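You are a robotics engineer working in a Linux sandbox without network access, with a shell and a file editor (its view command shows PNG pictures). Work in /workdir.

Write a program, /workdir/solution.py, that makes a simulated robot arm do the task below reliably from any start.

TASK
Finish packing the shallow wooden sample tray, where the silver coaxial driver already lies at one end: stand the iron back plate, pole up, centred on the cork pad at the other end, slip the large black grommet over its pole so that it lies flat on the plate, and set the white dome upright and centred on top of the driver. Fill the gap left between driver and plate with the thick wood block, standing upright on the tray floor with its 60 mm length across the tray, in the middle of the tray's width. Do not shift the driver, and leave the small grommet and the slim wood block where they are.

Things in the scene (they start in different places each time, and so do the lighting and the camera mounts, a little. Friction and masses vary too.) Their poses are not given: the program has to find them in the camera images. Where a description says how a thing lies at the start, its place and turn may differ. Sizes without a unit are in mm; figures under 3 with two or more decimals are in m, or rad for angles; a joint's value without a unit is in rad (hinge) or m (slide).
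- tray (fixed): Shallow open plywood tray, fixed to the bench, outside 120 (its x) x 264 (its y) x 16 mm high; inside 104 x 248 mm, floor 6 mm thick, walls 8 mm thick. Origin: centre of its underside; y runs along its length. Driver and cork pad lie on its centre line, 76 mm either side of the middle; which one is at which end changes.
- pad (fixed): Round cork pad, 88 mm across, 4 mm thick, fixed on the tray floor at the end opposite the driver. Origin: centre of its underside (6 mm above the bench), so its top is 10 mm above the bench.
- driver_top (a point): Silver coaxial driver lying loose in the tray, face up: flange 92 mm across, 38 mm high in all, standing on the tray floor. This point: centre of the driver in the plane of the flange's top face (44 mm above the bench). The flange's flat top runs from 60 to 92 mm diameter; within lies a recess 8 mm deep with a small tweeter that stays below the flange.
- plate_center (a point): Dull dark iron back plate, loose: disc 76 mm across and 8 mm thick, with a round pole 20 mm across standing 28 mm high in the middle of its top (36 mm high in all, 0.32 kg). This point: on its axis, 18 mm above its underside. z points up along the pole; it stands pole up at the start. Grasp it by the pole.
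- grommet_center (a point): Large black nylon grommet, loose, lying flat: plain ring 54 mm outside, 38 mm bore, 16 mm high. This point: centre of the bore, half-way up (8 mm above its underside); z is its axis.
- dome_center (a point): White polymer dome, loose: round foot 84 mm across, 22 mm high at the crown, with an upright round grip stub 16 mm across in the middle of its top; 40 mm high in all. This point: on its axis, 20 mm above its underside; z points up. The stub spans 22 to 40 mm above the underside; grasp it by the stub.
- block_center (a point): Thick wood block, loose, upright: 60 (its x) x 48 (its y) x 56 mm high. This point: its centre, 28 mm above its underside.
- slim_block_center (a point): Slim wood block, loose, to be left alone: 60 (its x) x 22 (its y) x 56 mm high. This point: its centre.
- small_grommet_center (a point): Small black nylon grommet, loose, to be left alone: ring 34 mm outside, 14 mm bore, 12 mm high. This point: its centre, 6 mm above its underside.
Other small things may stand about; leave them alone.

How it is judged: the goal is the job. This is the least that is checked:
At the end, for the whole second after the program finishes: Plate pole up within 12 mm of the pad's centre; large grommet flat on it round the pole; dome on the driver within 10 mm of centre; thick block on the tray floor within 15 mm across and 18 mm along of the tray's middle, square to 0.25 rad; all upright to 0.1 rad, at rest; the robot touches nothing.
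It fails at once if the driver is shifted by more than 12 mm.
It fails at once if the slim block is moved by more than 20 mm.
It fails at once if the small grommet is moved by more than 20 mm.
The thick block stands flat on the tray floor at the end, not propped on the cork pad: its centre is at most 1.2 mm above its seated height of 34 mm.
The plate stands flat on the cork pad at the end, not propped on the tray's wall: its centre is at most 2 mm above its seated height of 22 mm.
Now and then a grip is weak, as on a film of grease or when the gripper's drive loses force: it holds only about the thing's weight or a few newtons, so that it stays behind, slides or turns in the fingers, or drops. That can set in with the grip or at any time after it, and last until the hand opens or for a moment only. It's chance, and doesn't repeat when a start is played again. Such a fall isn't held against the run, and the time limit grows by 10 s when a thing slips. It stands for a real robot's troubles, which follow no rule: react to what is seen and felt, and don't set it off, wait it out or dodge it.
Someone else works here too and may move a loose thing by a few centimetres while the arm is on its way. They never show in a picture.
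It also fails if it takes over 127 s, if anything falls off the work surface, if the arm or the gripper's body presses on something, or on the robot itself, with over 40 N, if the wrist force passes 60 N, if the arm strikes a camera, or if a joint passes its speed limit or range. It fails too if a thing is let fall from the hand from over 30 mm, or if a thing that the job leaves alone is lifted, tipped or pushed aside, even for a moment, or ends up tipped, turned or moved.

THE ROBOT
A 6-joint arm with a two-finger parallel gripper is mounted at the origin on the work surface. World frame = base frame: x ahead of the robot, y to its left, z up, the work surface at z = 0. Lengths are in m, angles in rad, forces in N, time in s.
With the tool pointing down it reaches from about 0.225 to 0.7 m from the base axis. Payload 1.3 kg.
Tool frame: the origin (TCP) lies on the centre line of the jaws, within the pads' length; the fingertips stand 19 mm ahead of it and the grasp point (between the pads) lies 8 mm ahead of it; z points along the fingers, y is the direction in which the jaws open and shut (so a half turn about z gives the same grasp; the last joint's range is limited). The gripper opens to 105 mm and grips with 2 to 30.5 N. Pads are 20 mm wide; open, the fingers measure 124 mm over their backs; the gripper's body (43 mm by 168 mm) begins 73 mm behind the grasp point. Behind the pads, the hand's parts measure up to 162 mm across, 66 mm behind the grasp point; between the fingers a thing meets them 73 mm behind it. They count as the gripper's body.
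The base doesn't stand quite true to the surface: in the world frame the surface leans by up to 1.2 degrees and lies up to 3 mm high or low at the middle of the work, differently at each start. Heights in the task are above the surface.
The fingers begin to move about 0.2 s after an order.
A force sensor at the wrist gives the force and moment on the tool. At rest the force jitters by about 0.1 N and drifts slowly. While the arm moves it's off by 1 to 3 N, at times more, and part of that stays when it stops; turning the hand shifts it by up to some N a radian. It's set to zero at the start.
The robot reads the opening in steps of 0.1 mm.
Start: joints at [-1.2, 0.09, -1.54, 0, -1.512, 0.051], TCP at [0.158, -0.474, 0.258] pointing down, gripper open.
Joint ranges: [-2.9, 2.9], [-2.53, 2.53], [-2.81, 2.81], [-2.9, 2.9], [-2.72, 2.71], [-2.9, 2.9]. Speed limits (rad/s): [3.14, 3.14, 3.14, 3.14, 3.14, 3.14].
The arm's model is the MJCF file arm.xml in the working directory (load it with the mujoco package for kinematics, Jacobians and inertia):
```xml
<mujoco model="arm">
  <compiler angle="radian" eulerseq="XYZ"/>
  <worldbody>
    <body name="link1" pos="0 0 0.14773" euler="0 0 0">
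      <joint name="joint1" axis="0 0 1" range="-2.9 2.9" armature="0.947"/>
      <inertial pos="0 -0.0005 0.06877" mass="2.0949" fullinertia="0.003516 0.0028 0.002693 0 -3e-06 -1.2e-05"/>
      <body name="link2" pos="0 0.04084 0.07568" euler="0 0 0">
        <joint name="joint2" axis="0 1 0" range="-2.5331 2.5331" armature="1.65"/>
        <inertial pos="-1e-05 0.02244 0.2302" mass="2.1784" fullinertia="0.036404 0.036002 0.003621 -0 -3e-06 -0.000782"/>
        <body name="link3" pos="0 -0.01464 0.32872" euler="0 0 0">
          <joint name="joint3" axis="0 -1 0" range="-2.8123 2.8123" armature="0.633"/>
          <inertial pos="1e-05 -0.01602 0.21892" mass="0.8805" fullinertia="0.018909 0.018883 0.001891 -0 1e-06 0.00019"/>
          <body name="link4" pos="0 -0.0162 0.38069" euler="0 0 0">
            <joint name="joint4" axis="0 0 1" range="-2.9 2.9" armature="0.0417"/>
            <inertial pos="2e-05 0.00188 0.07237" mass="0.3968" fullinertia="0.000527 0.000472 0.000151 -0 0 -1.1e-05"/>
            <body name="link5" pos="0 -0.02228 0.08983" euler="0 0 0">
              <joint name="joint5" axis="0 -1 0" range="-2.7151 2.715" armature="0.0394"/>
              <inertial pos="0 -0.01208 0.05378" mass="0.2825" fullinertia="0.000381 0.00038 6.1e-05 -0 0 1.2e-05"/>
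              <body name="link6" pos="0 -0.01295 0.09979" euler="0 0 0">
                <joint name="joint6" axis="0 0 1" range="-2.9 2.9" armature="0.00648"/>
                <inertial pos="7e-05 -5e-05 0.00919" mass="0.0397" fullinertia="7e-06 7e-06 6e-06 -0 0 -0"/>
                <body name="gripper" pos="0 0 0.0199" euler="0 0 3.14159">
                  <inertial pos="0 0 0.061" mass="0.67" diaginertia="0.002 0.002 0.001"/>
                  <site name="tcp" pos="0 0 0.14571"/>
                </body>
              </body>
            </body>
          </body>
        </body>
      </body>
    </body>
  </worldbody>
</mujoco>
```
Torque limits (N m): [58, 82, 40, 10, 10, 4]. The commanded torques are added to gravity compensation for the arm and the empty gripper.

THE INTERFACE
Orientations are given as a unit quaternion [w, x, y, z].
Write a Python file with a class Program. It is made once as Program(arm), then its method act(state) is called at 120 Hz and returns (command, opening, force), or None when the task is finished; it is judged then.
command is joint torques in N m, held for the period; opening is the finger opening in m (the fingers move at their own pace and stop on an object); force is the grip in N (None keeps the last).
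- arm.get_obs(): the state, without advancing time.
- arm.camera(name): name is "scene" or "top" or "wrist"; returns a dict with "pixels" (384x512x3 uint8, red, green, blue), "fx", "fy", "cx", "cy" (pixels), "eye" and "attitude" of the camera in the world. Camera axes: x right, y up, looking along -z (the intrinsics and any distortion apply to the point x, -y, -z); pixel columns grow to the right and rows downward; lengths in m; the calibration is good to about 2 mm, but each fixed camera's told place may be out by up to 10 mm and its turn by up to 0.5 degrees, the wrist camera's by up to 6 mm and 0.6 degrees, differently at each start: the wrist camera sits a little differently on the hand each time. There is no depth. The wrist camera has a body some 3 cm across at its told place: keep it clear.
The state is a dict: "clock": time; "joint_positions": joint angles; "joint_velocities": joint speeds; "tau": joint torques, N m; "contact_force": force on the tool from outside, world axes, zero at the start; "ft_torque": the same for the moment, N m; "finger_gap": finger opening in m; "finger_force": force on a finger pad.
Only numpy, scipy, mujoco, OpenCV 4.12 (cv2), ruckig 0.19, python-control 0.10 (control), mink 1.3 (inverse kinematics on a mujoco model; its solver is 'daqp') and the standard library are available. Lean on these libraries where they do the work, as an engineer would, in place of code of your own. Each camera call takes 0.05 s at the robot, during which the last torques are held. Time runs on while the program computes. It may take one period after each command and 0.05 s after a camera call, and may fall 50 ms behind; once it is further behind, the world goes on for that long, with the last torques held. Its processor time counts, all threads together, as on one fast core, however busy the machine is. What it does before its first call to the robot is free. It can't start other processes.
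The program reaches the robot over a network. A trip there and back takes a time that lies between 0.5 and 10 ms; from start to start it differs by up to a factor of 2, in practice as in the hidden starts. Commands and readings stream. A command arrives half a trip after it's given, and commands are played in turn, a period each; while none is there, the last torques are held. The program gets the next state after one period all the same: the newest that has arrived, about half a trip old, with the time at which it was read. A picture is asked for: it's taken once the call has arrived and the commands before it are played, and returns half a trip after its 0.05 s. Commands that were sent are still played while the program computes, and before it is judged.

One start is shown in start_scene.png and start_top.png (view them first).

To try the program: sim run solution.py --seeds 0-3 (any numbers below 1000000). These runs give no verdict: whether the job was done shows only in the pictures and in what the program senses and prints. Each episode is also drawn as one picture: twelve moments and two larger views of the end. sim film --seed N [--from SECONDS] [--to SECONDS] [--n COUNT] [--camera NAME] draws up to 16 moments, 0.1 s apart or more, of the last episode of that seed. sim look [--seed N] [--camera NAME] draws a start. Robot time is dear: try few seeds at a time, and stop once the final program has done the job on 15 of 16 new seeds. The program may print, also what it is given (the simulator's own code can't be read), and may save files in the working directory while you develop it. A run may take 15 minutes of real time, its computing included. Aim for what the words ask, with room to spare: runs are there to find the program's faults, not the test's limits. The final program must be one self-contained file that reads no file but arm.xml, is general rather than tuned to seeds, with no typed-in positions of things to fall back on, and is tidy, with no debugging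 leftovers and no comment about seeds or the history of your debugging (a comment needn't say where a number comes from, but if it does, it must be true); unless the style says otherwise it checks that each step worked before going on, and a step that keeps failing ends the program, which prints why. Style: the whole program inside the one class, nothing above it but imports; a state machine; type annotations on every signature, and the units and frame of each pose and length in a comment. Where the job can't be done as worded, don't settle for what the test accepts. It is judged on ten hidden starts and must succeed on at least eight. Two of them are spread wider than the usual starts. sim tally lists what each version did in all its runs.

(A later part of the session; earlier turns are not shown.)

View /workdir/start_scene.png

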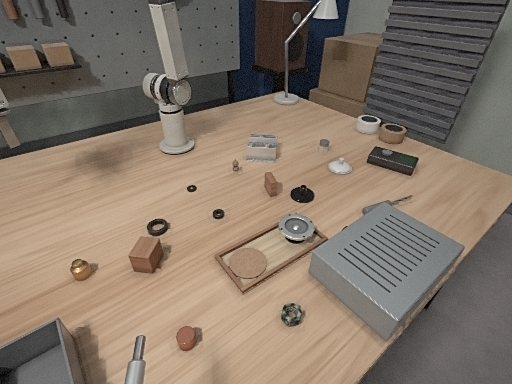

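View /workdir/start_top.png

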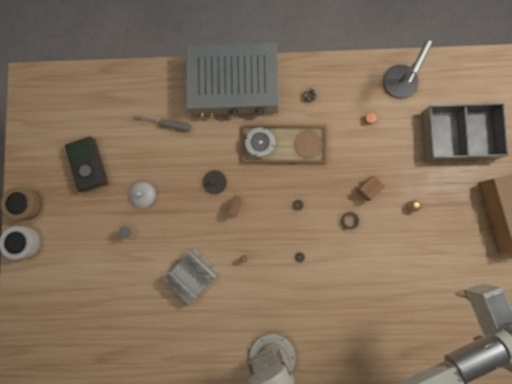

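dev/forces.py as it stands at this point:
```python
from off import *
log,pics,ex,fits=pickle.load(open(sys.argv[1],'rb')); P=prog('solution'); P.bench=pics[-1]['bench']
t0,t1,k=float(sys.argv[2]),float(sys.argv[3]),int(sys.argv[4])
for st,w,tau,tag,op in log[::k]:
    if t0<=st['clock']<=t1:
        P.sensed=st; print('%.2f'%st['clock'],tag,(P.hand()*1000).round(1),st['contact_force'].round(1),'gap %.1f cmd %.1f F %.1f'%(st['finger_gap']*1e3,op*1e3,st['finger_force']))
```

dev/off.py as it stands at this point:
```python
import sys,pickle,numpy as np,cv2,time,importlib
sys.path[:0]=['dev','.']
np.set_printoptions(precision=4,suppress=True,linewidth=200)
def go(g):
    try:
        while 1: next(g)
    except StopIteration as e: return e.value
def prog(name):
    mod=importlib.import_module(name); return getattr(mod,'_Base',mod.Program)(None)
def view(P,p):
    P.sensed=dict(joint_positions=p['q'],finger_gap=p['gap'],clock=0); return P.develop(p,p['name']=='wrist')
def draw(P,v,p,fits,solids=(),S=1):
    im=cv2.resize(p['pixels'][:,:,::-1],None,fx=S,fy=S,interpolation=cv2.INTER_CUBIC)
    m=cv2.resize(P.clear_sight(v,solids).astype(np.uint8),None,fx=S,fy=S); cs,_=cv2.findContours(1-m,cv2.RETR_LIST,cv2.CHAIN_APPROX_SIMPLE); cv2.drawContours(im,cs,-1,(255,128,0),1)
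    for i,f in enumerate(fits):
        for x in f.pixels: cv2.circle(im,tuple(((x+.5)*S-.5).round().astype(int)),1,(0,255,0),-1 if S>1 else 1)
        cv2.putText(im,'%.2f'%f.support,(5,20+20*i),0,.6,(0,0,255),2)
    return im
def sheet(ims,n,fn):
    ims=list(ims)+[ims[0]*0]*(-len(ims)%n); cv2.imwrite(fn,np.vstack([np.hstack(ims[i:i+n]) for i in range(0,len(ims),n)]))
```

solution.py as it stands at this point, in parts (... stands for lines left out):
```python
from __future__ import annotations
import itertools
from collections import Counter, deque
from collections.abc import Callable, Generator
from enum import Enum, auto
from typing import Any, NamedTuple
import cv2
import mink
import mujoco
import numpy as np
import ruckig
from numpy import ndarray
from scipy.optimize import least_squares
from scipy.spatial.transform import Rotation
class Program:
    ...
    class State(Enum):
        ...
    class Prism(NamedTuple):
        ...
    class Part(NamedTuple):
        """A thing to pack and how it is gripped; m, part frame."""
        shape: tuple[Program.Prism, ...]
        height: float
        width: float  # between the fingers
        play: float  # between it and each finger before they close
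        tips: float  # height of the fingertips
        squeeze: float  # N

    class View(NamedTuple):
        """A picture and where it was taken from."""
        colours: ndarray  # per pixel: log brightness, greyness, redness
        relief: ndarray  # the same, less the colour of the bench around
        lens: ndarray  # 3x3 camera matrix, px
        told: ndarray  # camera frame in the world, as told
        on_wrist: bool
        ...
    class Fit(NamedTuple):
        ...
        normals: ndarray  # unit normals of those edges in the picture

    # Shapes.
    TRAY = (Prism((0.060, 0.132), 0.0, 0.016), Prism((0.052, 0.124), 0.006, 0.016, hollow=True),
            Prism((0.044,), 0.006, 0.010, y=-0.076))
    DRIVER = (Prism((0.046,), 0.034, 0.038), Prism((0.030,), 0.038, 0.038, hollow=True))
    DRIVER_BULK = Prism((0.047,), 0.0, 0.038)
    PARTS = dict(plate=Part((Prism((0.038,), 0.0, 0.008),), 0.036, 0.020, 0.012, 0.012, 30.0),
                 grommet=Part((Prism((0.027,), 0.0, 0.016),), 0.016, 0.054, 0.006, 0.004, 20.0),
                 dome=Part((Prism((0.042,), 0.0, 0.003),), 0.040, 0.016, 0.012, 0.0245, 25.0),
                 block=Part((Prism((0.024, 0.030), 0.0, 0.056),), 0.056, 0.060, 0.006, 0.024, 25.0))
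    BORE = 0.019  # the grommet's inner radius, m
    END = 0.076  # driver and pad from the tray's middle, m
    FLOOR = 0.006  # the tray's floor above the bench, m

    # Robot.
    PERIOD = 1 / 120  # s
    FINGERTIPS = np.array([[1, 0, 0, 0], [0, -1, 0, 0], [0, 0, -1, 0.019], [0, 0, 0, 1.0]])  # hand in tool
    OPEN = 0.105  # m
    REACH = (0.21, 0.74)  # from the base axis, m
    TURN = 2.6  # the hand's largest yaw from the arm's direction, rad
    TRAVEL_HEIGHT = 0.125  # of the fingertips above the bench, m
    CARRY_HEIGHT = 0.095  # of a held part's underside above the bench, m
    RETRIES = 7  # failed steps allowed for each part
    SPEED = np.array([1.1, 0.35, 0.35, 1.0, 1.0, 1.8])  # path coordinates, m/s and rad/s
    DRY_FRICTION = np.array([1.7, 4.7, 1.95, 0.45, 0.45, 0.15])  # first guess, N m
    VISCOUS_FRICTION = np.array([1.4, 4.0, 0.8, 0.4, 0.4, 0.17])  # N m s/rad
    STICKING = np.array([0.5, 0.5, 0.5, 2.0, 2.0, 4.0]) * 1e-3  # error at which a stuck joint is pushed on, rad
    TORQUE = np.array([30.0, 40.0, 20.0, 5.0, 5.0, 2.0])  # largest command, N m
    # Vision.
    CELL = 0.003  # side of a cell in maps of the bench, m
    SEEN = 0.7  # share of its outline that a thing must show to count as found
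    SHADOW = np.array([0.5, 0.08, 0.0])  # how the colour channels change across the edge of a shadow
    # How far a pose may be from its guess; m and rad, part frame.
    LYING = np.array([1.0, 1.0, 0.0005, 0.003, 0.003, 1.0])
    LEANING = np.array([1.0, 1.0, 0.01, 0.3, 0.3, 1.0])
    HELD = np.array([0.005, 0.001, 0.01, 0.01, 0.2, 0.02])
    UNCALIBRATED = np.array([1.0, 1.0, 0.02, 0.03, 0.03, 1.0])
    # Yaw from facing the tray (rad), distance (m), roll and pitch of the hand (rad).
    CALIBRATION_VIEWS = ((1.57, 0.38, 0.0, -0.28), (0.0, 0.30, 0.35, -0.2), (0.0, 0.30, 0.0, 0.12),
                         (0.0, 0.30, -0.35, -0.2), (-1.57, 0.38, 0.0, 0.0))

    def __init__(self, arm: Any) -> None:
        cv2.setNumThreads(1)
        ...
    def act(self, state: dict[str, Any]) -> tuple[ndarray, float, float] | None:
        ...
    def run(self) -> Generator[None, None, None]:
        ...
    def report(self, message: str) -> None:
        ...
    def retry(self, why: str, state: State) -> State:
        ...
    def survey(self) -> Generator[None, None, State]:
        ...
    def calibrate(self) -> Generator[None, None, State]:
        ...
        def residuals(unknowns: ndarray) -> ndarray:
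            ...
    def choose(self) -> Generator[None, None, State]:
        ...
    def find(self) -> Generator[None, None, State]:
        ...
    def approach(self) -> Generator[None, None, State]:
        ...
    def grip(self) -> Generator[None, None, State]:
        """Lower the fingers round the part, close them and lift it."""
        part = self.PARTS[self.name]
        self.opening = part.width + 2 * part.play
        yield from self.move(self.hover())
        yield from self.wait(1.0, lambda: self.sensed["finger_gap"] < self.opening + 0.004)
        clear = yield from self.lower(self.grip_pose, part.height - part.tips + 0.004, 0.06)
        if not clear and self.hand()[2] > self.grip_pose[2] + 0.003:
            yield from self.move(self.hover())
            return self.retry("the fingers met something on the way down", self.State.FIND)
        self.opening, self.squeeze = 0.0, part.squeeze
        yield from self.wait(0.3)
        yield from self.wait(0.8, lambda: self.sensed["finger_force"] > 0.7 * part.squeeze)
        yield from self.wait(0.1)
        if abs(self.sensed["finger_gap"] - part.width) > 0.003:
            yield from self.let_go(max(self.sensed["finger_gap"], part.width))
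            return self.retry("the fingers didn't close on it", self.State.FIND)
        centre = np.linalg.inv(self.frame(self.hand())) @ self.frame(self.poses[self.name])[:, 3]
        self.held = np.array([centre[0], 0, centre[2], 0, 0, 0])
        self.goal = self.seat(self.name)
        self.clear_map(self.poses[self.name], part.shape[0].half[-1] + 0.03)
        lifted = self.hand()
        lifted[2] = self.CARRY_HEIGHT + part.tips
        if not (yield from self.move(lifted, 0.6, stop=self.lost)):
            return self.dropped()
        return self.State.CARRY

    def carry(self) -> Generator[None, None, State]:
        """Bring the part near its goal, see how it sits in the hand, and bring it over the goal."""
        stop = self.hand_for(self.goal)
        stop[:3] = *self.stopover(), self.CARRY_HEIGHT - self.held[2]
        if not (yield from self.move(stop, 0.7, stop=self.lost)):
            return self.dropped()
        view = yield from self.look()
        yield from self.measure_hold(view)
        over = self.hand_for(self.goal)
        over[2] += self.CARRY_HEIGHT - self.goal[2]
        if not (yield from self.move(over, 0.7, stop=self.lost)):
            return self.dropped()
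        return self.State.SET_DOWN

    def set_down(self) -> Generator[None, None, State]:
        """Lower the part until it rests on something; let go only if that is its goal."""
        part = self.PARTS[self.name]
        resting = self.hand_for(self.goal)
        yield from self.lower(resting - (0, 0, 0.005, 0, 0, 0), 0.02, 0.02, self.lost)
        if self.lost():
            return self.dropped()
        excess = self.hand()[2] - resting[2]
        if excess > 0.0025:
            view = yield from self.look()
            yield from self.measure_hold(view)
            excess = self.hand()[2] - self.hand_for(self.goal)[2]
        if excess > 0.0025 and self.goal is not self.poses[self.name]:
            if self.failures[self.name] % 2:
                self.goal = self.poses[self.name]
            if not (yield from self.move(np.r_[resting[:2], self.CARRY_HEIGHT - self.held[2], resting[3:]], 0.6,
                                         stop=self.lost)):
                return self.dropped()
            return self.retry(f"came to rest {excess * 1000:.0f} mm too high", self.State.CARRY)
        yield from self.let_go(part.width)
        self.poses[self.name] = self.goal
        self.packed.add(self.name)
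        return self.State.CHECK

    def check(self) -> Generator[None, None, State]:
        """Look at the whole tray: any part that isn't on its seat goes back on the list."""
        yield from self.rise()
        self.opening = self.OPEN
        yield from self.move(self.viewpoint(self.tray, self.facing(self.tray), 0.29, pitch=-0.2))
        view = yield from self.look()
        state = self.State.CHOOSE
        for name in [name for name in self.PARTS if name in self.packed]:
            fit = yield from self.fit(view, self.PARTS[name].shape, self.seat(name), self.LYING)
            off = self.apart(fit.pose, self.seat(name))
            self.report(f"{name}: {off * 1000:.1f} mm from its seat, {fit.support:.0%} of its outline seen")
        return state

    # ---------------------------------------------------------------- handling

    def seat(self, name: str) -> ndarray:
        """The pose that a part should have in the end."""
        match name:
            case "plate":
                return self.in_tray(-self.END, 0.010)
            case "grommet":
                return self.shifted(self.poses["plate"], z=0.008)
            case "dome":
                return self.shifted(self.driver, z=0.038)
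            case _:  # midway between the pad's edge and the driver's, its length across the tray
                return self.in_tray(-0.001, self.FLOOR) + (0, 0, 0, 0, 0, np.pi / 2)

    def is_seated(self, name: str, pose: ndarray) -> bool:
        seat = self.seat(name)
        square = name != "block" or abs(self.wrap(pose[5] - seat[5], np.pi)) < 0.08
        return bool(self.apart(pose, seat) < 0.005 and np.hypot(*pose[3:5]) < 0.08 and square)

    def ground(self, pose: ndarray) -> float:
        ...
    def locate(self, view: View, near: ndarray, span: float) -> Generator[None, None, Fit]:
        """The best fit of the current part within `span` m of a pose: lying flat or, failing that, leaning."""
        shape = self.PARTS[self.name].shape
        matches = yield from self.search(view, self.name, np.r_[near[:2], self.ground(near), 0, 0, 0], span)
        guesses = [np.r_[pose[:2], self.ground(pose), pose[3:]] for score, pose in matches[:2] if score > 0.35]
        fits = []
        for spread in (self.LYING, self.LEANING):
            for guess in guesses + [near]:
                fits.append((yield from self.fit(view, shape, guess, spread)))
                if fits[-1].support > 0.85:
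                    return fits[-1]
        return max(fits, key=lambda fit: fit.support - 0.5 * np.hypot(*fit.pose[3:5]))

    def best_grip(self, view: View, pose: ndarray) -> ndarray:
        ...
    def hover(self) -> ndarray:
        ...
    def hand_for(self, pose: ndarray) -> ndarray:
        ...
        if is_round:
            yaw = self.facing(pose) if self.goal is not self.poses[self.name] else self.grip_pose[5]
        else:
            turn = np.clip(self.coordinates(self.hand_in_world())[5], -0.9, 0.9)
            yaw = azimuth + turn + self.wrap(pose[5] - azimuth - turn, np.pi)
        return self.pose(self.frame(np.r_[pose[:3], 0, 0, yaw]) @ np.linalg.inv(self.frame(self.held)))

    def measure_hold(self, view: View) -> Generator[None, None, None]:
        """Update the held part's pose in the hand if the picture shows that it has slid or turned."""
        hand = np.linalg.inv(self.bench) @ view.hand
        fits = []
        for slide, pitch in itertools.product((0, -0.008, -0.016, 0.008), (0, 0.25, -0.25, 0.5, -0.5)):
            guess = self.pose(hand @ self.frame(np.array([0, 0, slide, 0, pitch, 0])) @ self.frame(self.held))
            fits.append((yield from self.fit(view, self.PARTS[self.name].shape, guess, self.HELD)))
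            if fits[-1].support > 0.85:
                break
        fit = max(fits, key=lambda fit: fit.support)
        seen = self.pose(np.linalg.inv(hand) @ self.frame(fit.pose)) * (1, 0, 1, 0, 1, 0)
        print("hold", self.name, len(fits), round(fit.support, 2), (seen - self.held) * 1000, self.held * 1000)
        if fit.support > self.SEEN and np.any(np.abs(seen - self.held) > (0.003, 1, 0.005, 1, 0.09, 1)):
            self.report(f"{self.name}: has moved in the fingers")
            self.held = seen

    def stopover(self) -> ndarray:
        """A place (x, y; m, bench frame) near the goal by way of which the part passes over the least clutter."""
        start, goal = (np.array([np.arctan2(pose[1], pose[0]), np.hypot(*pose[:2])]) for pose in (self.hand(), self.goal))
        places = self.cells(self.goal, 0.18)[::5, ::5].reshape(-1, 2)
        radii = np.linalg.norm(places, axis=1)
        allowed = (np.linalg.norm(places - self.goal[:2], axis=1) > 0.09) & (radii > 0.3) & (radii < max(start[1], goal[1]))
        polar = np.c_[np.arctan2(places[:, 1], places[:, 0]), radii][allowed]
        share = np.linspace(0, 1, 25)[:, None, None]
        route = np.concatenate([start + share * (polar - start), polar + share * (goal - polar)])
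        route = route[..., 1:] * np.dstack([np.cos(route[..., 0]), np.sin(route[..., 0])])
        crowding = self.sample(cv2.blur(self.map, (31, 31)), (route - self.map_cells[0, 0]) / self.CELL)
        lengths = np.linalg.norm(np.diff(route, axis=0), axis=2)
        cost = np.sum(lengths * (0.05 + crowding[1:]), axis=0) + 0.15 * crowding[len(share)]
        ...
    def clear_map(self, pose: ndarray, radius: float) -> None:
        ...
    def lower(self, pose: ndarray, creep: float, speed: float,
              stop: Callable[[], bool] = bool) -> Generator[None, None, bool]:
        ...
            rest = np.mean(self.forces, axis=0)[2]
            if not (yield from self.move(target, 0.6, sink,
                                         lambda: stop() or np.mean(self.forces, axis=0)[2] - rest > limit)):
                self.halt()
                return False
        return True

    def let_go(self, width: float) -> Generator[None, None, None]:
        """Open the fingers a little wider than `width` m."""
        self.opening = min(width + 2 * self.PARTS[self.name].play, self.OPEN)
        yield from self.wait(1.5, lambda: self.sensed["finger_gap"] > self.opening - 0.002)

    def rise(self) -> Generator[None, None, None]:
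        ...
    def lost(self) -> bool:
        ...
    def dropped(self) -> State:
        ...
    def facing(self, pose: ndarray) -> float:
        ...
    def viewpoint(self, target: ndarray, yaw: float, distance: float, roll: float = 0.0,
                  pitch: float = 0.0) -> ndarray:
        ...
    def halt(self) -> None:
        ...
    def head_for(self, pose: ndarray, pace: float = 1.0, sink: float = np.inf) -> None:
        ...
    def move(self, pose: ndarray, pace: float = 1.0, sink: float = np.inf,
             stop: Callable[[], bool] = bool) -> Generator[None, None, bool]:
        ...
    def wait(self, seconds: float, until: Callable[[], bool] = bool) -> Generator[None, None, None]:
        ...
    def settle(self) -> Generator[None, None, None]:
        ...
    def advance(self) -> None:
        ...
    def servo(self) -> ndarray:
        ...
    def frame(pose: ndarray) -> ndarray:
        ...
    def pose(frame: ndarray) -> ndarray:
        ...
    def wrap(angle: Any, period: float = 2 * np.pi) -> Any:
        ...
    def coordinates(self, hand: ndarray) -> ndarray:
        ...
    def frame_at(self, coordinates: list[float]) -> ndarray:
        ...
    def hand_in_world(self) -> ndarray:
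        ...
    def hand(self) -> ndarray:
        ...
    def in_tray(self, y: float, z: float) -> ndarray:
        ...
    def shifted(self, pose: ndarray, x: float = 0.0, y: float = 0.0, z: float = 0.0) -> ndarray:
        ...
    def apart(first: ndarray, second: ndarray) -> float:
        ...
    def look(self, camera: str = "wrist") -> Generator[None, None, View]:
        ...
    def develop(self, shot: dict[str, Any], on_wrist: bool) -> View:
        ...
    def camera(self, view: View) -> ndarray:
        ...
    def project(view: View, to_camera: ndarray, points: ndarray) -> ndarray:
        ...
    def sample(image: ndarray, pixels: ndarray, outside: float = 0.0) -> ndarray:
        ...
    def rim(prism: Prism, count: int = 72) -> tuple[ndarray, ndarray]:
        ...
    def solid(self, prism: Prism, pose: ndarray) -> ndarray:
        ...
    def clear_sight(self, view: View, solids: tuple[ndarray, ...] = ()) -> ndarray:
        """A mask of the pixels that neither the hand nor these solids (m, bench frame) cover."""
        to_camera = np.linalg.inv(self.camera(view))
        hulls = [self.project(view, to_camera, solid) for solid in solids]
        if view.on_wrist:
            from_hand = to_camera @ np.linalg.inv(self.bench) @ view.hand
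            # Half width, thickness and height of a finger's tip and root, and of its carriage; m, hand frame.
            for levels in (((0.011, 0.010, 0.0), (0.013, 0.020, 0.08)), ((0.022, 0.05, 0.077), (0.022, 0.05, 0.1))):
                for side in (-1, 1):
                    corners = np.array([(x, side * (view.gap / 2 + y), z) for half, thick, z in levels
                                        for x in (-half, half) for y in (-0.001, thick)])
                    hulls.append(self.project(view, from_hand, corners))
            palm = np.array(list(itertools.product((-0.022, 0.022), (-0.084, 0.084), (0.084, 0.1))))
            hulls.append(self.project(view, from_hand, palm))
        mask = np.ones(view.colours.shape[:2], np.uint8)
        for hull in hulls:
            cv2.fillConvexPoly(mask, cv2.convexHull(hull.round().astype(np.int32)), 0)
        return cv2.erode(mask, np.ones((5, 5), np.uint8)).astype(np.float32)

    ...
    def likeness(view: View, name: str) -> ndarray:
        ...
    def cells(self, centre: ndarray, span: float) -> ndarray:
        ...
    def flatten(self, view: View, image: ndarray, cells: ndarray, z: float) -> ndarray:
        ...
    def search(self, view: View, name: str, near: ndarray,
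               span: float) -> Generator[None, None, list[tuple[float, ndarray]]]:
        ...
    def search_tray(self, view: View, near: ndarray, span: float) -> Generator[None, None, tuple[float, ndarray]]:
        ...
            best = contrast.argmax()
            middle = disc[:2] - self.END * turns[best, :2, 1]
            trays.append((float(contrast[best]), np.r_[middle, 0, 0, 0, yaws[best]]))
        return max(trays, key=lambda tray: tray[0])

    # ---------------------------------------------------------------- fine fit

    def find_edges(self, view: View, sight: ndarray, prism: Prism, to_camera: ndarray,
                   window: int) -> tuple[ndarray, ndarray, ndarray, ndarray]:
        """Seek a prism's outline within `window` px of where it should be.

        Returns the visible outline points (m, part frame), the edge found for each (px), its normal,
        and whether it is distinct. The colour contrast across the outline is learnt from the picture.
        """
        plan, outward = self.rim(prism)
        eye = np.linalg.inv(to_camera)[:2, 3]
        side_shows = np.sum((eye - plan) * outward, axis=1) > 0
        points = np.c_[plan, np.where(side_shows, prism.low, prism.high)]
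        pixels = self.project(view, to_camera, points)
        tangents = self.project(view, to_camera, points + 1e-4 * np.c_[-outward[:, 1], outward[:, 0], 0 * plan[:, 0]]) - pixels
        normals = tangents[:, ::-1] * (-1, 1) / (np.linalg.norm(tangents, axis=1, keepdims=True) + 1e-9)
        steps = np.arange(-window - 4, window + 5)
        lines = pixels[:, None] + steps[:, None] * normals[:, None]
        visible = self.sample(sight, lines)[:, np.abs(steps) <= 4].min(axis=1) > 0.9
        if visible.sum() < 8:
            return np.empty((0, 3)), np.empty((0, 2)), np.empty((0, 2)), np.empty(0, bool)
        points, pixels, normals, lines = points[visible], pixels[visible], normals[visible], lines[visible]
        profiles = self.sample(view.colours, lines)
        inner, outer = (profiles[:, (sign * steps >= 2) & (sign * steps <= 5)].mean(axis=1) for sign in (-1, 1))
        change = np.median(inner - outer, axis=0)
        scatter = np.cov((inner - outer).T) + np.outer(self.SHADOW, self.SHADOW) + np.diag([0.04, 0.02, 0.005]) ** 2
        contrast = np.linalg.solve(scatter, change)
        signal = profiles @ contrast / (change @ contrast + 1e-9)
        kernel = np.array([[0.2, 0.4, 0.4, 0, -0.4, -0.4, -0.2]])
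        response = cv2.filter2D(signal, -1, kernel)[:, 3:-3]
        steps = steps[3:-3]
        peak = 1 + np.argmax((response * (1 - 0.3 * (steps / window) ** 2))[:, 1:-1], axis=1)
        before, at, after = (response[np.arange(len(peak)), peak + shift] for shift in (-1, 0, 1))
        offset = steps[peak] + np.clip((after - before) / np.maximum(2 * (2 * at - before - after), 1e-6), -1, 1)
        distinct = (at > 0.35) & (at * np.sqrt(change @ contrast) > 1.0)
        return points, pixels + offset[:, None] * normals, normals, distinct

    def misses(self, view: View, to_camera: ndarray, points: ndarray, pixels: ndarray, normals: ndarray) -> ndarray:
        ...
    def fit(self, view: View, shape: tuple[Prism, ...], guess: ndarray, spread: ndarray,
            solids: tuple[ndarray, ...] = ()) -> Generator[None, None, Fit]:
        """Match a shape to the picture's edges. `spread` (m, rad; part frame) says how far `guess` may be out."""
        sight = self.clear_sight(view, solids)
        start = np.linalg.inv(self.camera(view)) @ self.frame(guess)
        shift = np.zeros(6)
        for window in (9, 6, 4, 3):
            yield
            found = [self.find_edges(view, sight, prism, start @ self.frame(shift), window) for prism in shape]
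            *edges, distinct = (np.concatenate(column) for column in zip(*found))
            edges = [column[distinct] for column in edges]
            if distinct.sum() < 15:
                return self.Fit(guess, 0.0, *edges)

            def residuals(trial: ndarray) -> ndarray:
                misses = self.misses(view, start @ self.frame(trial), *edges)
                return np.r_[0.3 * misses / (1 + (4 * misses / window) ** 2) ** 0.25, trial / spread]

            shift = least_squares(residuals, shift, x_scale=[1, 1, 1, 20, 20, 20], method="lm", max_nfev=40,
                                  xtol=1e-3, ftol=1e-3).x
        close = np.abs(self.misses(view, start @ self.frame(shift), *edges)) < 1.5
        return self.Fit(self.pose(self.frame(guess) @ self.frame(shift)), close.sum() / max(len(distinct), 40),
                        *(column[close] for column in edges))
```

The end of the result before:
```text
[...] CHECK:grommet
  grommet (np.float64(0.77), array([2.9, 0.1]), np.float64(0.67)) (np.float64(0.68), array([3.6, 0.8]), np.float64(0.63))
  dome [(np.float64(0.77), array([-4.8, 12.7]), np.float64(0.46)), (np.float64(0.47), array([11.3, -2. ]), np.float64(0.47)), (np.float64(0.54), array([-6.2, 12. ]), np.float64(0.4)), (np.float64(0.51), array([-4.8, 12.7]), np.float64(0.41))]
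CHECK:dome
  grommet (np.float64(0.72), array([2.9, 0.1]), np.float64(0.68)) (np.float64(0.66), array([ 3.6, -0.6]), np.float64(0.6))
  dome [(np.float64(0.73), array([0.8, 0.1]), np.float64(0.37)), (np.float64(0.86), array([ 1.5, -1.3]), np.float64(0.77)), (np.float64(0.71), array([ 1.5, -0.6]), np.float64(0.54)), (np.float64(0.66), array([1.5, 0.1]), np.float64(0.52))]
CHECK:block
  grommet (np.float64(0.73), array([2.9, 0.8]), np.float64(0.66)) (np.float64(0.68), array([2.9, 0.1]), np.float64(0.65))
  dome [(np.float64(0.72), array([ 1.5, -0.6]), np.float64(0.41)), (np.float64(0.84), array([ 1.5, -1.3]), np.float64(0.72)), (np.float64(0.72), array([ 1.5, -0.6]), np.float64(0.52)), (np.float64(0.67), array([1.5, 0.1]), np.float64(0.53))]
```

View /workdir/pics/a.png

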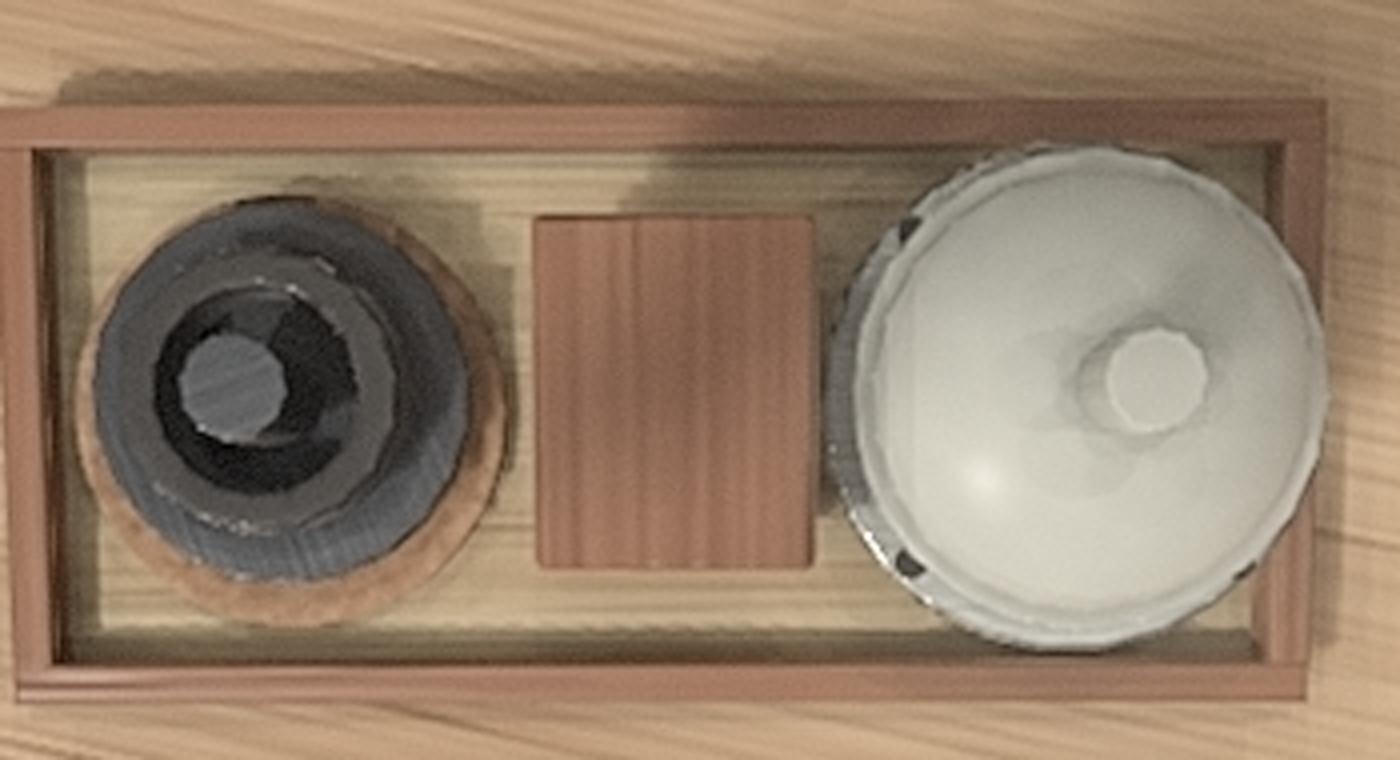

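```bash
cd /workdir; python dev/forces.py data/run_367438.pkl 29.05 29.25 1; python dev/forces.py data/run_367438.pkl 51.5 54 10
```

```text
29.05 SET_DOWN:grommet [634.6  50.   28.   -1.1 -84.  226.5] [ 1.   3.8 -0.5] gap 52.8 cmd 0.0 F 20.0
29.06 SET_DOWN:grommet [634.6  50.   27.9  -1.1 -84.  226.4] [ 0.9  3.6 -0.5] gap 52.8 cmd 0.0 F 20.0
29.07 SET_DOWN:grommet [634.7  50.   27.7  -1.1 -84.1 226.4] [ 0.9  3.7 -0.4] gap 52.8 cmd 0.0 F 20.0
29.07 SET_DOWN:grommet [634.7  50.   27.5  -1.1 -84.  226.4] [ 0.8  3.4 -0.1] gap 52.8 cmd 0.0 F 20.0
29.08 SET_DOWN:grommet [634.7  50.   27.4  -1.1 -84.1 226.4] [ 0.8  3.2 -0.3] gap 52.8 cmd 0.0 F 20.0
29.09 SET_DOWN:grommet [634.7  50.   27.1  -1.1 -84.  226.4] [ 0.7  3.3 -0.6] gap 52.8 cmd 0.0 F 20.0
29.10 SET_DOWN:grommet [634.7  50.   27.   -1.1 -84.  226.3] [ 0.7  3.6 -0.6] gap 52.8 cmd 0.0 F 20.0
29.11 SET_DOWN:grommet [634.7  50.   26.9  -1.1 -84.1 226.4] [ 0.9  3.7 -0.7] gap 52.8 cmd 0.0 F 20.0
29.12 SET_DOWN:grommet [634.7  50.   26.7  -1.1 -84.  226.4] [ 0.9  3.7 -0.6] gap 52.8 cmd 0.0 F 20.0
29.12 SET_DOWN:grommet [634.7  50.   26.6  -1.1 -84.  226.4] [ 0.7  3.8 -0.5] gap 52.8 cmd 0.0 F 20.0
29.13 SET_DOWN:grommet [634.8  49.9  26.5  -1.1 -84.1 226.3] [ 0.7  3.5 -0.4] gap 52.8 cmd 0.0 F 20.0
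29.14 SET_DOWN:grommet [634.8  49.9  26.4  -1.2 -84.  226.3] [ 0.8  3.6 -0.5] gap 52.8 cmd 0.0 F 20.0
29.15 SET_DOWN:grommet [634.8  50.   26.3  -1.1 -84.  226.3] [ 0.8  3.7 -0.5] gap 52.8 cmd 0.0 F 20.0
29.16 SET_DOWN:grommet [634.8  50.   26.3  -1.2 -84.1 226.4] [ 0.7  3.8 -0.6] gap 52.8 cmd 0.0 F 20.0
29.17 SET_DOWN:grommet [634.8  50.   26.3  -1.1 -84.1 226.4] [ 0.7  3.8 -0.5] gap 52.8 cmd 0.0 F 20.0
29.18 SET_DOWN:grommet [634.8  50.   26.3  -1.2 -84.1 226.4] [ 0.3  3.7 -0.3] gap 52.8 cmd 0.0 F 20.0
29.18 SET_DOWN:grommet [634.9  50.   26.3  -1.2 -84.2 226.4] [ 0.3  3.8 -0.1] gap 52.8 cmd 0.0 F 20.0
29.19 SET_DOWN:grommet [634.9  49.9  26.4  -1.2 -84.3 226.3] [ 0.5  3.7 -0.2] gap 52.8 cmd 0.0 F 20.0
29.20 SET_DOWN:grommet [634.9  49.9  26.4  -1.2 -84.3 226.3] [ 0.7  3.7 -0. ] gap 52.8 cmd 66.0 F 20.0
29.21 SET_DOWN:grommet [634.9  50.   26.4  -1.2 -84.3 226.3] [ 0.7  3.7 -0. ] gap 52.8 cmd 66.0 F 20.0
29.22 SET_DOWN:grommet [634.9  50.   26.3  -1.2 -84.2 226.4] [ 0.6  3.7 -0.1] gap 52.8 cmd 66.0 F 20.0
29.23 SET_DOWN:grommet [634.9  50.   26.3  -1.2 -84.2 226.3] [ 0.4  3.8 -0.3] gap 52.8 cmd 66.0 F 20.0
29.23 SET_DOWN:grommet [634.9  50.   26.4  -1.2 -84.2 226.4] [ 0.5  3.6 -0.4] gap 52.8 cmd 66.0 F 20.0
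29.24 SET_DOWN:grommet [634.8  50.   26.3  -1.2 -84.2 226.4] [ 0.4  3.8 -0.5] gap 52.8 cmd 66.0 F 20.0
29.25 SET_DOWN:grommet [634.8  50.   26.3  -1.2 -84.1 226.4] [ 0.5  3.6 -0.4] gap 52.8 cmd 66.0 F 20.0
51.52 SET_DOWN:block [  650.6   -29.9    50.6    -0.9   114.5 -1342. ] [-0.2 -0.1 -1.7] gap 59.9 cmd 0.0 F 25.0
51.61 SET_DOWN:block [  650.7   -29.9    50.6    -0.7   114.5 -1342.1] [-0.2  0.3 -1.5] gap 59.9 cmd 0.0 F 25.0
51.69 SET_DOWN:block [  650.7   -29.9    50.6    -0.8   114.5 -1342.1] [-0.2  0.2 -1.4] gap 59.9 cmd 0.0 F 25.0
51.77 SET_DOWN:block [  650.5   -29.8    49.     -1.3   115.  -1342.5] [ 0.   1.2 -1.5] gap 59.9 cmd 0.0 F 25.0
51.86 SET_DOWN:block [  650.4   -29.6    47.1    -1.3   115.7 -1343.1] [-0.3  0.1 -0.6] gap 59.9 cmd 0.0 F 25.0
51.94 SET_DOWN:block [  650.3   -29.4    45.6    -1.3   115.8 -1343.3] [-0.6  0.4 -1.5] gap 59.9 cmd 0.0 F 25.0
52.02 SET_DOWN:block [  650.5   -29.2    43.9    -0.7   115.6 -1343.3] [-0.9  0.3 -0.9] gap 59.9 cmd 0.0 F 25.0
52.11 SET_DOWN:block [  650.4   -29.1    42.3    -0.6   115.4 -1343.4] [-0.5  0.5 -1.3] gap 59.9 cmd 0.0 F 25.0
52.19 SET_DOWN:block [  650.4   -28.9    40.6    -0.5   115.4 -1343.5] [-0.2  0.6 -0.8] gap 59.9 cmd 0.0 F 25.0
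52.27 SET_DOWN:block [  650.4   -28.7    38.8    -0.4   115.4 -1343.5] [-0.5  0.6 -1.5] gap 59.9 cmd 0.0 F 25.0
52.36 SET_DOWN:block [  650.4   -28.5    37.3    -0.2   115.2 -1343.6] [ 0.1  1.2 -1.1] gap 59.9 cmd 0.0 F 25.0
52.44 SET_DOWN:block [  650.4   -28.3    35.6    -0.1   115.2 -1343.7] [-0.7  0.9 -1.4] gap 59.9 cmd 0.0 F 25.0
52.52 SET_DOWN:block [  650.5   -28.1    33.9     0.1   115.2 -1343.8] [-0.1  0.5 -0.9] gap 59.9 cmd 0.0 F 25.0
52.61 SET_DOWN:block [  650.4   -28.     32.3    -0.1   115.1 -1343.9] [-0.5 -0.1 -1.1] gap 59.9 cmd 0.0 F 25.0
52.69 SET_DOWN:block [  650.3   -27.8    30.7    -0.1   115.1 -1343.9] [-0.5  1.  -1. ] gap 59.9 cmd 0.0 F 25.0
52.77 SET_DOWN:block [  650.3   -27.8    30.6    -0.    115.  -1343.9] [-0.4  1.1 -1.4] gap 59.9 cmd 72.0 F 25.0
52.86 SET_DOWN:block [  650.3   -27.8    30.6    -0.1   115.1 -1343.9] [-0.6  1.1 -1.3] gap 59.9 cmd 72.0 F 25.0
52.94 SET_DOWN:block [  650.3   -27.8    30.6     0.    115.  -1344. ] [-0.6  1.1 -1.5] gap 59.9 cmd 72.0 F 25.0
53.02 SET_DOWN:block [  650.4   -27.9    30.7     0.1   114.9 -1344. ] [-0.4  0.2 -0.4] gap 66.9 cmd 72.0 F 0.0
53.11 CHECK:block [  650.4   -28.     30.7     0.1   114.9 -1344. ] [-0.2 -0.2 -0.6] gap 71.1 cmd 72.0 F 0.0
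53.19 CHECK:block [  650.4   -27.9    32.4    -0.6   115.2 -1343.6] [ 0.2 -0.6 -0.9] gap 71.8 cmd 72.0 F 0.0
53.27 CHECK:block [  650.4   -27.7    38.8    -0.7   115.7 -1342.3] [-0.3 -0.3 -0.9] gap 72.0 cmd 72.0 F 0.0
53.36 CHECK:block [  650.3   -28.     50.8    -0.4   114.6 -1339.4] [-0.3 -1.1 -1.2] gap 72.0 cmd 72.0 F 0.0
53.44 CHECK:block [  650.3   -28.2    68.1    -0.2   113.4 -1336.2] [-0.6 -0.6  0.2] gap 72.0 cmd 72.0 F 0.0
53.52 CHECK:block [  650.2   -28.     87.6    -0.3   113.8 -1339.4] [-0.5  0.8 -0.7] gap 72.0 cmd 72.0 F 0.0
53.61 CHECK:block [  650.1   -27.7   105.     -0.3   114.3 -1342. ] [ 0.4 -0.8  0.2] gap 72.0 cmd 72.0 F 0.0
53.69 CHECK:block [  650.1   -27.7   117.1    -0.2   114.7 -1343.3] [1.1 0.3 0.3] gap 72.0 cmd 72.0 F 0.0
53.77 CHECK:block [  650.3   -27.6   123.5     0.3   114.7 -1343.6] [-0.2  0.1 -0. ] gap 72.0 cmd 72.0 F 0.0
53.86 CHECK:block [  650.5   -27.8   124.8     0.4   114.7 -1343.5] [ 0.  -0.5 -0.4] gap 72.0 cmd 72.0 F 0.0
53.94 CHECK:block [  650.5   -27.9   125.      1.1   114.2 -1342.3] [ 0.1 -0.6 -1. ] gap 72.0 cmd 105.0 F 0.0
```

```bash
cd /workdir; cat > dev/ed.py <<'E'
class Ed:
    def __init__(s): s.h=open('solution.py').read()
    def rep(s,a,b):
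        assert s.h.count(a)==1,(a,s.h.count(a)); s.h=s.h.replace(a,b)
    def method(s,name,new):
        import re
        a=s.h.index('    def %s('%name); m=re.search(r'\n\n(    def |    @|    # -----)',s.h[a:]); b=a+m.start()+1 if m else len(s.h)
        s.h=s.h[:a]+new.lstrip('\n')+s.h[b:]
    def save(s):
        open('solution.py','w').write(s.h); open('dev/logged.py','w').write(s.h+open('dev/wrap.py').read())
E
cat > /tmp/p.py <<'E'
import sys; sys.path.insert(0,'dev')
from ed import Ed
e=Ed()
e.rep("        squeeze: float  # N\n","        squeeze: float  # N\n        tolerance: float  # how far from its seat it may end\n")
e.rep("0.012, 0.012, 30.0)","0.012, 0.012, 30.0, 0.005)"); e.rep("0.006, 0.004, 20.0)","0.006, 0.004, 20.0, 0.009)")
e.rep("0.0245, 25.0)","0.0245, 25.0, 0.005)"); e.rep("0.006, 0.024, 25.0)","0.006, 0.028, 25.0, 0.005)")
e.rep("    BORE = ","""    # Circles (radius, height; m, part frame) that still show when a part lies on something of its own colour.
    RINGS = dict(grommet=((0.0265, 0.016), (0.0195, 0.016)), dome=((0.008, 0.040), (0.042, 0.003)))
    BORE = """)
e.rep("    HELD = np.array([0.005, 0.001, 0.01, 0.01, 0.2, 0.02])\n","    FIRM = np.array([0.0005, 0.0005, 0.0005, 0.01, 0.01, 0.02])\n    SLIPPED = np.array([0.0005, 0.0005, 0.01, 0.01, 0.1, 0.02])\n")
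e.rep("""            palm = np.array(list(itertools.product((-0.022, 0.022), (-0.084, 0.084), (0.084, 0.1))))
            hulls.append(self.project(view, from_hand, palm))
""","")
e.rep("((0.022, 0.05, 0.077), (0.022, 0.05, 0.1))","((0.022, 0.05, 0.08), (0.022, 0.05, 0.1))")
e.rep("max(len(distinct), 40)","max(len(distinct), 24)")
e.method("measure_hold",'''
    def measure_hold(self, view: View) -> Generator[None, None, None]:
        """Update the held part's pose in the hand if the picture shows that it has slid or turned in the pads."""
        part = self.PARTS[self.name]
        hand = np.linalg.inv(self.bench) @ view.hand
        pivot = (part.tips + part.height) / 2  # the middle of the grip; m, part frame
        shape = tuple(prism._replace(low=prism.low - pivot, high=prism.high - pivot) for prism in part.shape)
        gripped = self.shifted(self.held, z=pivot)
        firm = yield from self.fit(view, shape, self.pose(hand @ self.frame(gripped)), self.FIRM)
        print("hold", self.name, round(firm.support, 2))
        if firm.support > 0.8:
            return
        fits = []
        for slide, pitch in itertools.product((0, -0.008, -0.016), (0, 0.2, -0.2, 0.45, -0.45)):
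            guess = self.pose(hand @ self.frame(gripped + (0, 0, slide, 0, pitch, 0)))
            fits.append((yield from self.fit(view, shape, guess, self.SLIPPED)))
            if fits[-1].support > 0.9:
                break
        fit = max(fits, key=lambda fit: fit.support)
        if fit.support > max(self.SEEN, firm.support + 0.2):
            self.held = self.shifted(self.pose(np.linalg.inv(hand) @ self.frame(fit.pose)), z=-pivot) * (1, 0, 1, 0, 1, 0)
            self.report(f"{self.name}: has moved in the fingers; it hangs {-self.held[2] * 1000:.0f} mm below "
                        f"their tips, turned by {self.held[4]:.2f} rad")
''')
e.method("lower",'''
    def lower(self, near: ndarray, end: ndarray, speed: float,
              stop: Callable[[], bool] = bool) -> Generator[None, None, bool]:
        """Lower the hand to one pose, then at `speed` m/s to another. True if a touch or `stop` halted it."""
        for target, sink, limit in ((near, 0.12, 6.0), (end, speed, 3.5)):
            yield from self.wait(0.06)
            rest = np.mean(self.forces, axis=0)[2]
            if not (yield from self.move(target, 0.6, sink,
                                         lambda: stop() or np.mean(self.forces, axis=0)[2] - rest > limit)):
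                self.halt()
                return True
        return False
''')
e.rep("""        clear = yield from self.lower(self.grip_pose, part.height - part.tips + 0.004, 0.06)
        if not clear and self""","""        level = self.shifted(self.grip_pose, z=part.height - part.tips + 0.004)
        touched = yield from self.lower(level, self.grip_pose, 0.05)
        if touched and self""")
e.method("set_down",'''
    def set_down(self) -> Generator[None, None, State]:
        """Lower the part until it rests on something, and let go if that is its goal."""
        resting = self.hand_for(self.goal)
        touched = yield from self.lower(resting + 0.015 * self.UP, resting - 0.012 * self.UP, 0.02, self.lost)
        excess = self.hand()[2] - resting[2]
        if excess > 0.0025 and not self.lost():
            yield from self.measure_hold((yield from self.look()))
            excess = self.hand()[2] - self.hand_for(self.goal)[2]
        if self.lost():
            return self.dropped()
        putting_back = self.goal is self.poses[self.name]
        if not touched or (excess > 0.0025 and not putting_back):
            if self.failures[self.name] % 2:
                self.goal = self.poses[self.name]
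            if not (yield from self.lift()):
                return self.dropped()
            return self.retry(f"stopped {excess * 1000:+.0f} mm from the height of its seat", self.State.CARRY)
        yield from self.let_go(self.PARTS[self.name].width)
        self.poses[self.name] = self.goal
        self.leads[self.name].insert(0, self.goal)
        if not putting_back:
            self.packed.add(self.name)
        return self.State.CHECK
''')
e.rep("""        lifted = self.hand()
        lifted[2] = self.CARRY_HEIGHT + part.tips
        if not (yield from self.move(lifted, 0.6, stop=self.lost)):
            return self.dropped()
        return self.State.CARRY
""","""        return self.State.CARRY if (yield from self.lift()) else self.dropped()
""")
e.rep('''    def let_go(''','''    def lift(self) -> Generator[None, None, bool]:
        """Raise the held part straight up to carrying height; False if it stays behind or drops."""
        pose = self.hand()
        pose[2] = max(self.CARRY_HEIGHT - self.held[2], pose[2] + 0.03)
        return (yield from self.move(pose, 0.6, stop=self.lost))

    def let_go(''')
e.rep("    OPEN = 0.105","    UP = np.array([0, 0, 1, 0, 0, 0])  # added to a pose, raises it by 1 m\n    OPEN = 0.105")
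e.method("check",'''
    def check(self) -> Generator[None, None, State]:
        """Look at the whole tray: any part that isn't on its seat goes back on the list."""
        yield from self.rise()
        self.opening = self.OPEN
        yield from self.move(self.viewpoint(self.tray, self.facing(self.tray), 0.29, pitch=-0.2))
        view = yield from self.look()
        for self.name in [name for name in self.PARTS if name in self.packed]:
            seat = self.seat(self.name)
            if self.name in self.RINGS:
                fit = yield from self.fit_rings(view, seat)
            else:
                fit = yield from self.fit(view, self.PARTS[self.name].shape, seat, self.LYING)
            print(self.name, round(self.apart(fit.pose, seat) * 1000, 1), round(fit.support, 2), end="; ")
            if fit.support > self.SEEN and self.is_seated(self.name, fit.pose):
                self.poses[self.name] = fit.pose
            else:
                self.packed.remove(self.name)
                if self.retry("not seen on its seat", self.State.CHOOSE) is self.State.FAILED:
                    return self.State.FAILED
        print()
        return self.State.CHOOSE
''')
e.rep("self.apart(pose, seat) < 0.005 and","self.apart(pose, seat) < self.PARTS[name].tolerance and")
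e.rep('''        shape = self.PARTS[self.name].shape
        matches =''','''        seat = self.seat(self.name)
        if self.name in self.RINGS and self.apart(near, seat) < 0.03:
            fit = yield from self.fit_rings(view, seat)
            if fit.support > self.SEEN:
                return fit
        shape = self.PARTS[self.name].shape
        matches =''')
e.h+='''
    def fit_rings(self, view: View, seat: ndarray) -> Generator[None, None, Fit]:
        """Find the current part near its seat by its circles, whichever way the contrast across them runs."""
        light = view.colours[..., 0]
        gradient = np.dstack([cv2.Sobel(light, -1, 1, 0), cv2.Sobel(light, -1, 0, 1)]) / 8
        to_camera = np.linalg.inv(self.camera(view))
        steps = np.linspace(-0.014, 0.014, 41)
        centres = seat[:3] + np.dstack(np.meshgrid(steps, steps, 0)).reshape(-1, 1, 3)
        scores = []
        for radius, height in self.RINGS[self.name]:
            yield
            plan, outward = self.rim(self.Prism((radius,), height, height), 40)
            points = np.c_[plan, np.full(len(plan), height)]
            tangents = self.tangents(view, to_camera, points + seat[:3], outward)
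            slopes = self.sample(gradient, self.project(view, to_camera, points + centres))
            energy = np.sum(slopes ** 2, axis=2)
            scores.append(np.mean((energy - 2 * np.sum(slopes * tangents, axis=2) ** 2) / (energy + 0.012 ** 2), axis=1))
        score = np.mean(scores, axis=0)
        centre = centres[score.argmax(), 0]
        flank = np.c_[self.rim(self.Prism((0.023,), 0, 0), 40)[0], np.full(40, 0.016)] + centre
        looks_right = self.sample(self.likeness(view, self.name), self.project(view, to_camera, flank[None])).mean()
        print("[rings %.2f %.2f]" % (score.max(), looks_right), end=" ")
        support = min(score.max() / 0.7, looks_right / 0.6, 1.0)
        return self.Fit(np.r_[centre, seat[3:]], support, *np.empty((3, 0)))
'''
e.rep('''        tangents = self.project(view, to_camera, points + 1e-4 * np.c_[-outward[:, 1], outward[:, 0], 0 * plan[:, 0]]) - pixels
        normals = tangents[:, ::-1] * (-1, 1) / (np.linalg.norm(tangents, axis=1, keepdims=True) + 1e-9)
''','''        normals = self.tangents(view, to_camera, points, outward)[:, ::-1] * (-1, 1)
''')
e.rep('''    def find_edges(''','''    def tangents(self, view: View, to_camera: ndarray, points: ndarray, outward: ndarray) -> ndarray:
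        """Unit vectors in the picture along a level outline, given its points (m) and its normals in plan."""
        ahead = points + 1e-4 * np.c_[-outward[:, 1], outward[:, 0], np.zeros(len(points))]
        steps = self.project(view, to_camera, ahead) - self.project(view, to_camera, points)
        return steps / (np.linalg.norm(steps, axis=1, keepdims=True) + 1e-9)

    def find_edges(''')
e.save()
E
python /tmp/p.py
cat > dev/t5.py <<'E'
from off import *
for fn in sys.argv[1:]:
  log,pics,ex,fits=pickle.load(open(fn,'rb')); P=prog('solution'); print(fn)
  for p in pics:
    P.bench,P.mount,P.tray,P.driver=p['bench'],p['mount'],p['tray'],p['driver']; P.poses['plate']=P.seat('plate'); st,P.name=p['tag'].split(':')
    if st=='CHECK':
        v=view(P,p); print(p['tag'],end=' ')
        for P.name in P.RINGS: go(P.fit_rings(v,P.seat(P.name)))
        print()
    if st=='CARRY':
        v=view(P,p); P.held=np.array([0,0,-(P.PARTS[P.name].tips if not(P.name=='block' and '367438' in fn) else .024),0,0,0]); go(P.measure_hold(v))
E
python dev/t5.py data/run_367438.pkl; time sim run dev/logged.py --seeds 2-5
```

```text
data/run_367438.pkl
hold plate 0.06
   0.0 s  plate: has moved in the fingers; it hangs 18 mm below their tips, turned by 0.27 rad
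CHECK:plate [rings 0.35 0.40] [rings 0.56 0.85] 
hold grommet 0.0
   0.0 s  grommet: has moved in the fingers; it hangs 7 mm below their tips, turned by -0.14 rad
CHECK:grommet [rings 0.76 0.57] [rings 0.53 0.87] 
hold dome 0.77
   0.0 s  dome: has moved in the fingers; it hangs 22 mm below their tips, turned by -0.00 rad
CHECK:dome [rings 0.71 0.60] [rings 0.71 0.86] 
hold block 1.0
CHECK:block [rings 0.75 0.57] [rings 0.72 0.84] 
seed 2: ran (57.34 s, 0.7 s of it while the program computed)
  peaks (forces smoothed over 0.04 s; joint_speed as a share of its limit): {'wrist_N': 4.64, 'joint_speed': 0.66}; upsets: ['plate was moved 19 mm at 9.2 s']
  printed:
    hold plate 0.08
    plate 0.5 1.0; 
    hold grommet 0.02
    plate 0.4 1.0; [rings 0.72 0.53] grommet 1.0 0.89; 
    hold dome 0.94
    plate 0.3 0.99; [rings 0.73 0.91] grommet 7.1 1.0; [rings 0.86 0.99] dome 0.7 1.0; 
    hold block 0.78
    plate 0.4 0.99; [rings 0.74 0.49] grommet 1.0 0.81; [rings 0.88 0.99] dome 0.7 1.0; block 4.9 0.94; 
      55.9 s  the tray is packed
    saved data/run_357472.pkl friction [1.7517 4.5684 2.0055 0.406  0.4838 0.185 ]
seed 3: ran (86.01 s, 0.79 s of it while the program computed)
  peaks (forces smoothed over 0.04 s; joint_speed as a share of its limit): {'wrist_N': 4.43, 'joint_speed': 0.6}; upsets: ['plate was moved 25 mm at 1.5 s']
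  printed:
    hold plate 0.19
      15.7 s  plate: has moved in the fingers; it hangs 16 mm below their tips, turned by 0.19 rad
    hold plate 0.72
      19.8 s  plate: stopped +3 mm from the height of its seat
    hold plate 0.6
    hold plate 0.74
      25.3 s  plate: stopped +3 mm from the height of its seat
    hold plate 0.73
    
    hold plate 0.21
      39.2 s  plate: has moved in the fingers; it hangs 13 mm below their tips, turned by -0.10 rad
    hold plate 0.87
      42.9 s  plate: stopped +3 mm from the height of its seat
    hold plate 0.7
      43.9 s  plate: has moved in the fingers; it hangs 18 mm below their tips, turned by -0.04 rad
    plate 3.0 1.0; 
    hold grommet 0.08
    plate 3.0 1.0; [rings 0.76 0.80] grommet 2.9 1.0; 
    hold dome 0.75
      67.6 s  dome: has moved in the fingers; it hangs 21 mm below their tips, turned by -0.02 rad
    plate 3.1 1.0; [rings 0.73 0.81] grommet 1.6 1.0; [rings 0.67 0.82] dome 1.6 0.96; 
    hold block 0.95
    plate 2.8 1.0; [rings 0.81 0.71] grommet 1.4 1.0; [rings 0.65 0.83] dome 1.6 0.92; block 0.2 0.94; 
      84.3 s  the tray is packed
    saved data/run_349713.pkl friction [1.673  4.3781 2.0489 0.3992 0.4816 0.1765]
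seed 4: ran (52.01 s, 2.19 s of it while the program computed)
  peaks (forces smoothed over 0.04 s; joint_speed as a share of its limit): {'wrist_N': 4.97, 'joint_speed': 0.57}
  printed:
    hold plate 0.15
      16.4 s  plate: has moved in the fingers; it hangs 14 mm below their tips, turned by -0.07 rad
    plate 2.9 1.0; 
    hold grommet 0.02
    plate 2.8 1.0; [rings 0.77 0.32] grommet 0.0 0.54;   32.6 s  grommet: not seen on its seat
    
    [rings 0.68 0.34] hold dome 1.0
    plate 2.8 1.0; [rings 0.77 0.33] grommet 0.0 0.56;   44.8 s  grommet: not seen on its seat
    [rings 0.78 1.00] dome 1.6 1.0; 
      46.0 s  grommet: not found
      47.8 s  grommet: not found
      48.5 s  grommet: not found
      49.1 s  grommet: not found
      49.8 s  grommet: not found
      50.4 s  grommet: not found
      50.5 s  giving up
    saved data/run_363389.pkl friction [1.5061 5.01   2.0473 0.4494 0.4989 0.1645]
seed 5: ran (122.5 s, 0.92 s of it while the program computed)
  peaks (forces smoothed over 0.04 s; joint_speed as a share of its limit): {'wrist_N': 4.92, 'joint_speed': 0.6}
  printed:
    hold plate 0.12
    plate 0.9 1.0; 
    hold grommet 0.33
    plate 1.1 1.0; [rings 0.75 0.97] grommet 0.7 1.0; 
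    hold dome 0.9
    hold dome 0.0
      42.5 s  dome: has moved in the fingers; it hangs 17 mm below their tips, turned by -0.14 rad
      43.1 s  dome: stopped +11 mm from the height of its seat
    hold dome 0.06
      44.2 s  dome: has moved in the fingers; it hangs 25 mm below their tips, turned by 0.01 rad
    hold dome 0.0
      47.0 s  dome: has moved in the fingers; it hangs 16 mm below their tips, turned by -0.13 rad
      47.7 s  dome: stopped +11 mm from the height of its seat
    hold dome 0.0
      48.9 s  dome: has moved in the fingers; it hangs 25 mm below their tips, turned by 0.02 rad
    plate 1.1 1.0; [rings 0.76 0.93] grommet 1.0 1.0; 
    hold dome 0.9
    hold dome 0.0
      63.4 s  dome: has moved in the fingers; it hangs 17 mm below their tips, turned by -0.14 rad
      64.0 s  dome: stopped +11 mm from the height of its seat
    hold dome 0.08
      65.0 s  dome: has moved in the fingers; it hangs 25 mm below their tips, turned by 0.01 rad
    plate 1.1 1.0; [rings 0.76 0.97] grommet 0.7 1.0; [rings 0.73 0.80] dome 1.4 1.0; 
    hold block 0.35
      80.9 s  block: stopped -12 mm from the height of its seat
    hold block 0.0
      82.3 s  block: has moved in the fingers; it hangs 37 mm below their tips, turned by 0.07 rad
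      86.6 s  block: stopped -12 mm from the height of its seat
    hold block 0.92
      92.2 s  block: stopped -11 mm from the height of its seat
    hold block 0.44
      93.7 s  block: has moved in the fingers; it hangs 37 mm below their tips, turned by 0.13 rad
      98.2 s  block: stopped -12 mm from the height of its seat
    hold block 0.08
      99.7 s  block: has moved in the fingers; it hangs 39 mm below their tips, turned by 0.17 rad
     104.1 s  block: stopped -12 mm from the height of its seat
    hold block 0.9
     109.6 s  block: stopped -12 mm from the height of its seat
    hold block 0.88
     115.1 s  block: stopped -12 mm from the height of its seat
    hold block 0.88
     120.7 s  block: stopped -12 mm from the height of its seat
     120.8 s  giving up
    saved data/run_359404.pkl friction [2.3385 4.7242 1.9744 0.4338 0.4919 0.1538]
seed 2 drawn, picture: /workdir/pics/film_9_2.png
seed 3 drawn, picture: /workdir/pics/film_9_3.png
seed 4 drawn, picture: /workdir/pics/film_9_4.png
seed 5 drawn, picture: /workdir/pics/film_9_5.png
4 run

real	3m47.016s
user	0m0.045s
sys	0m0.009s
```

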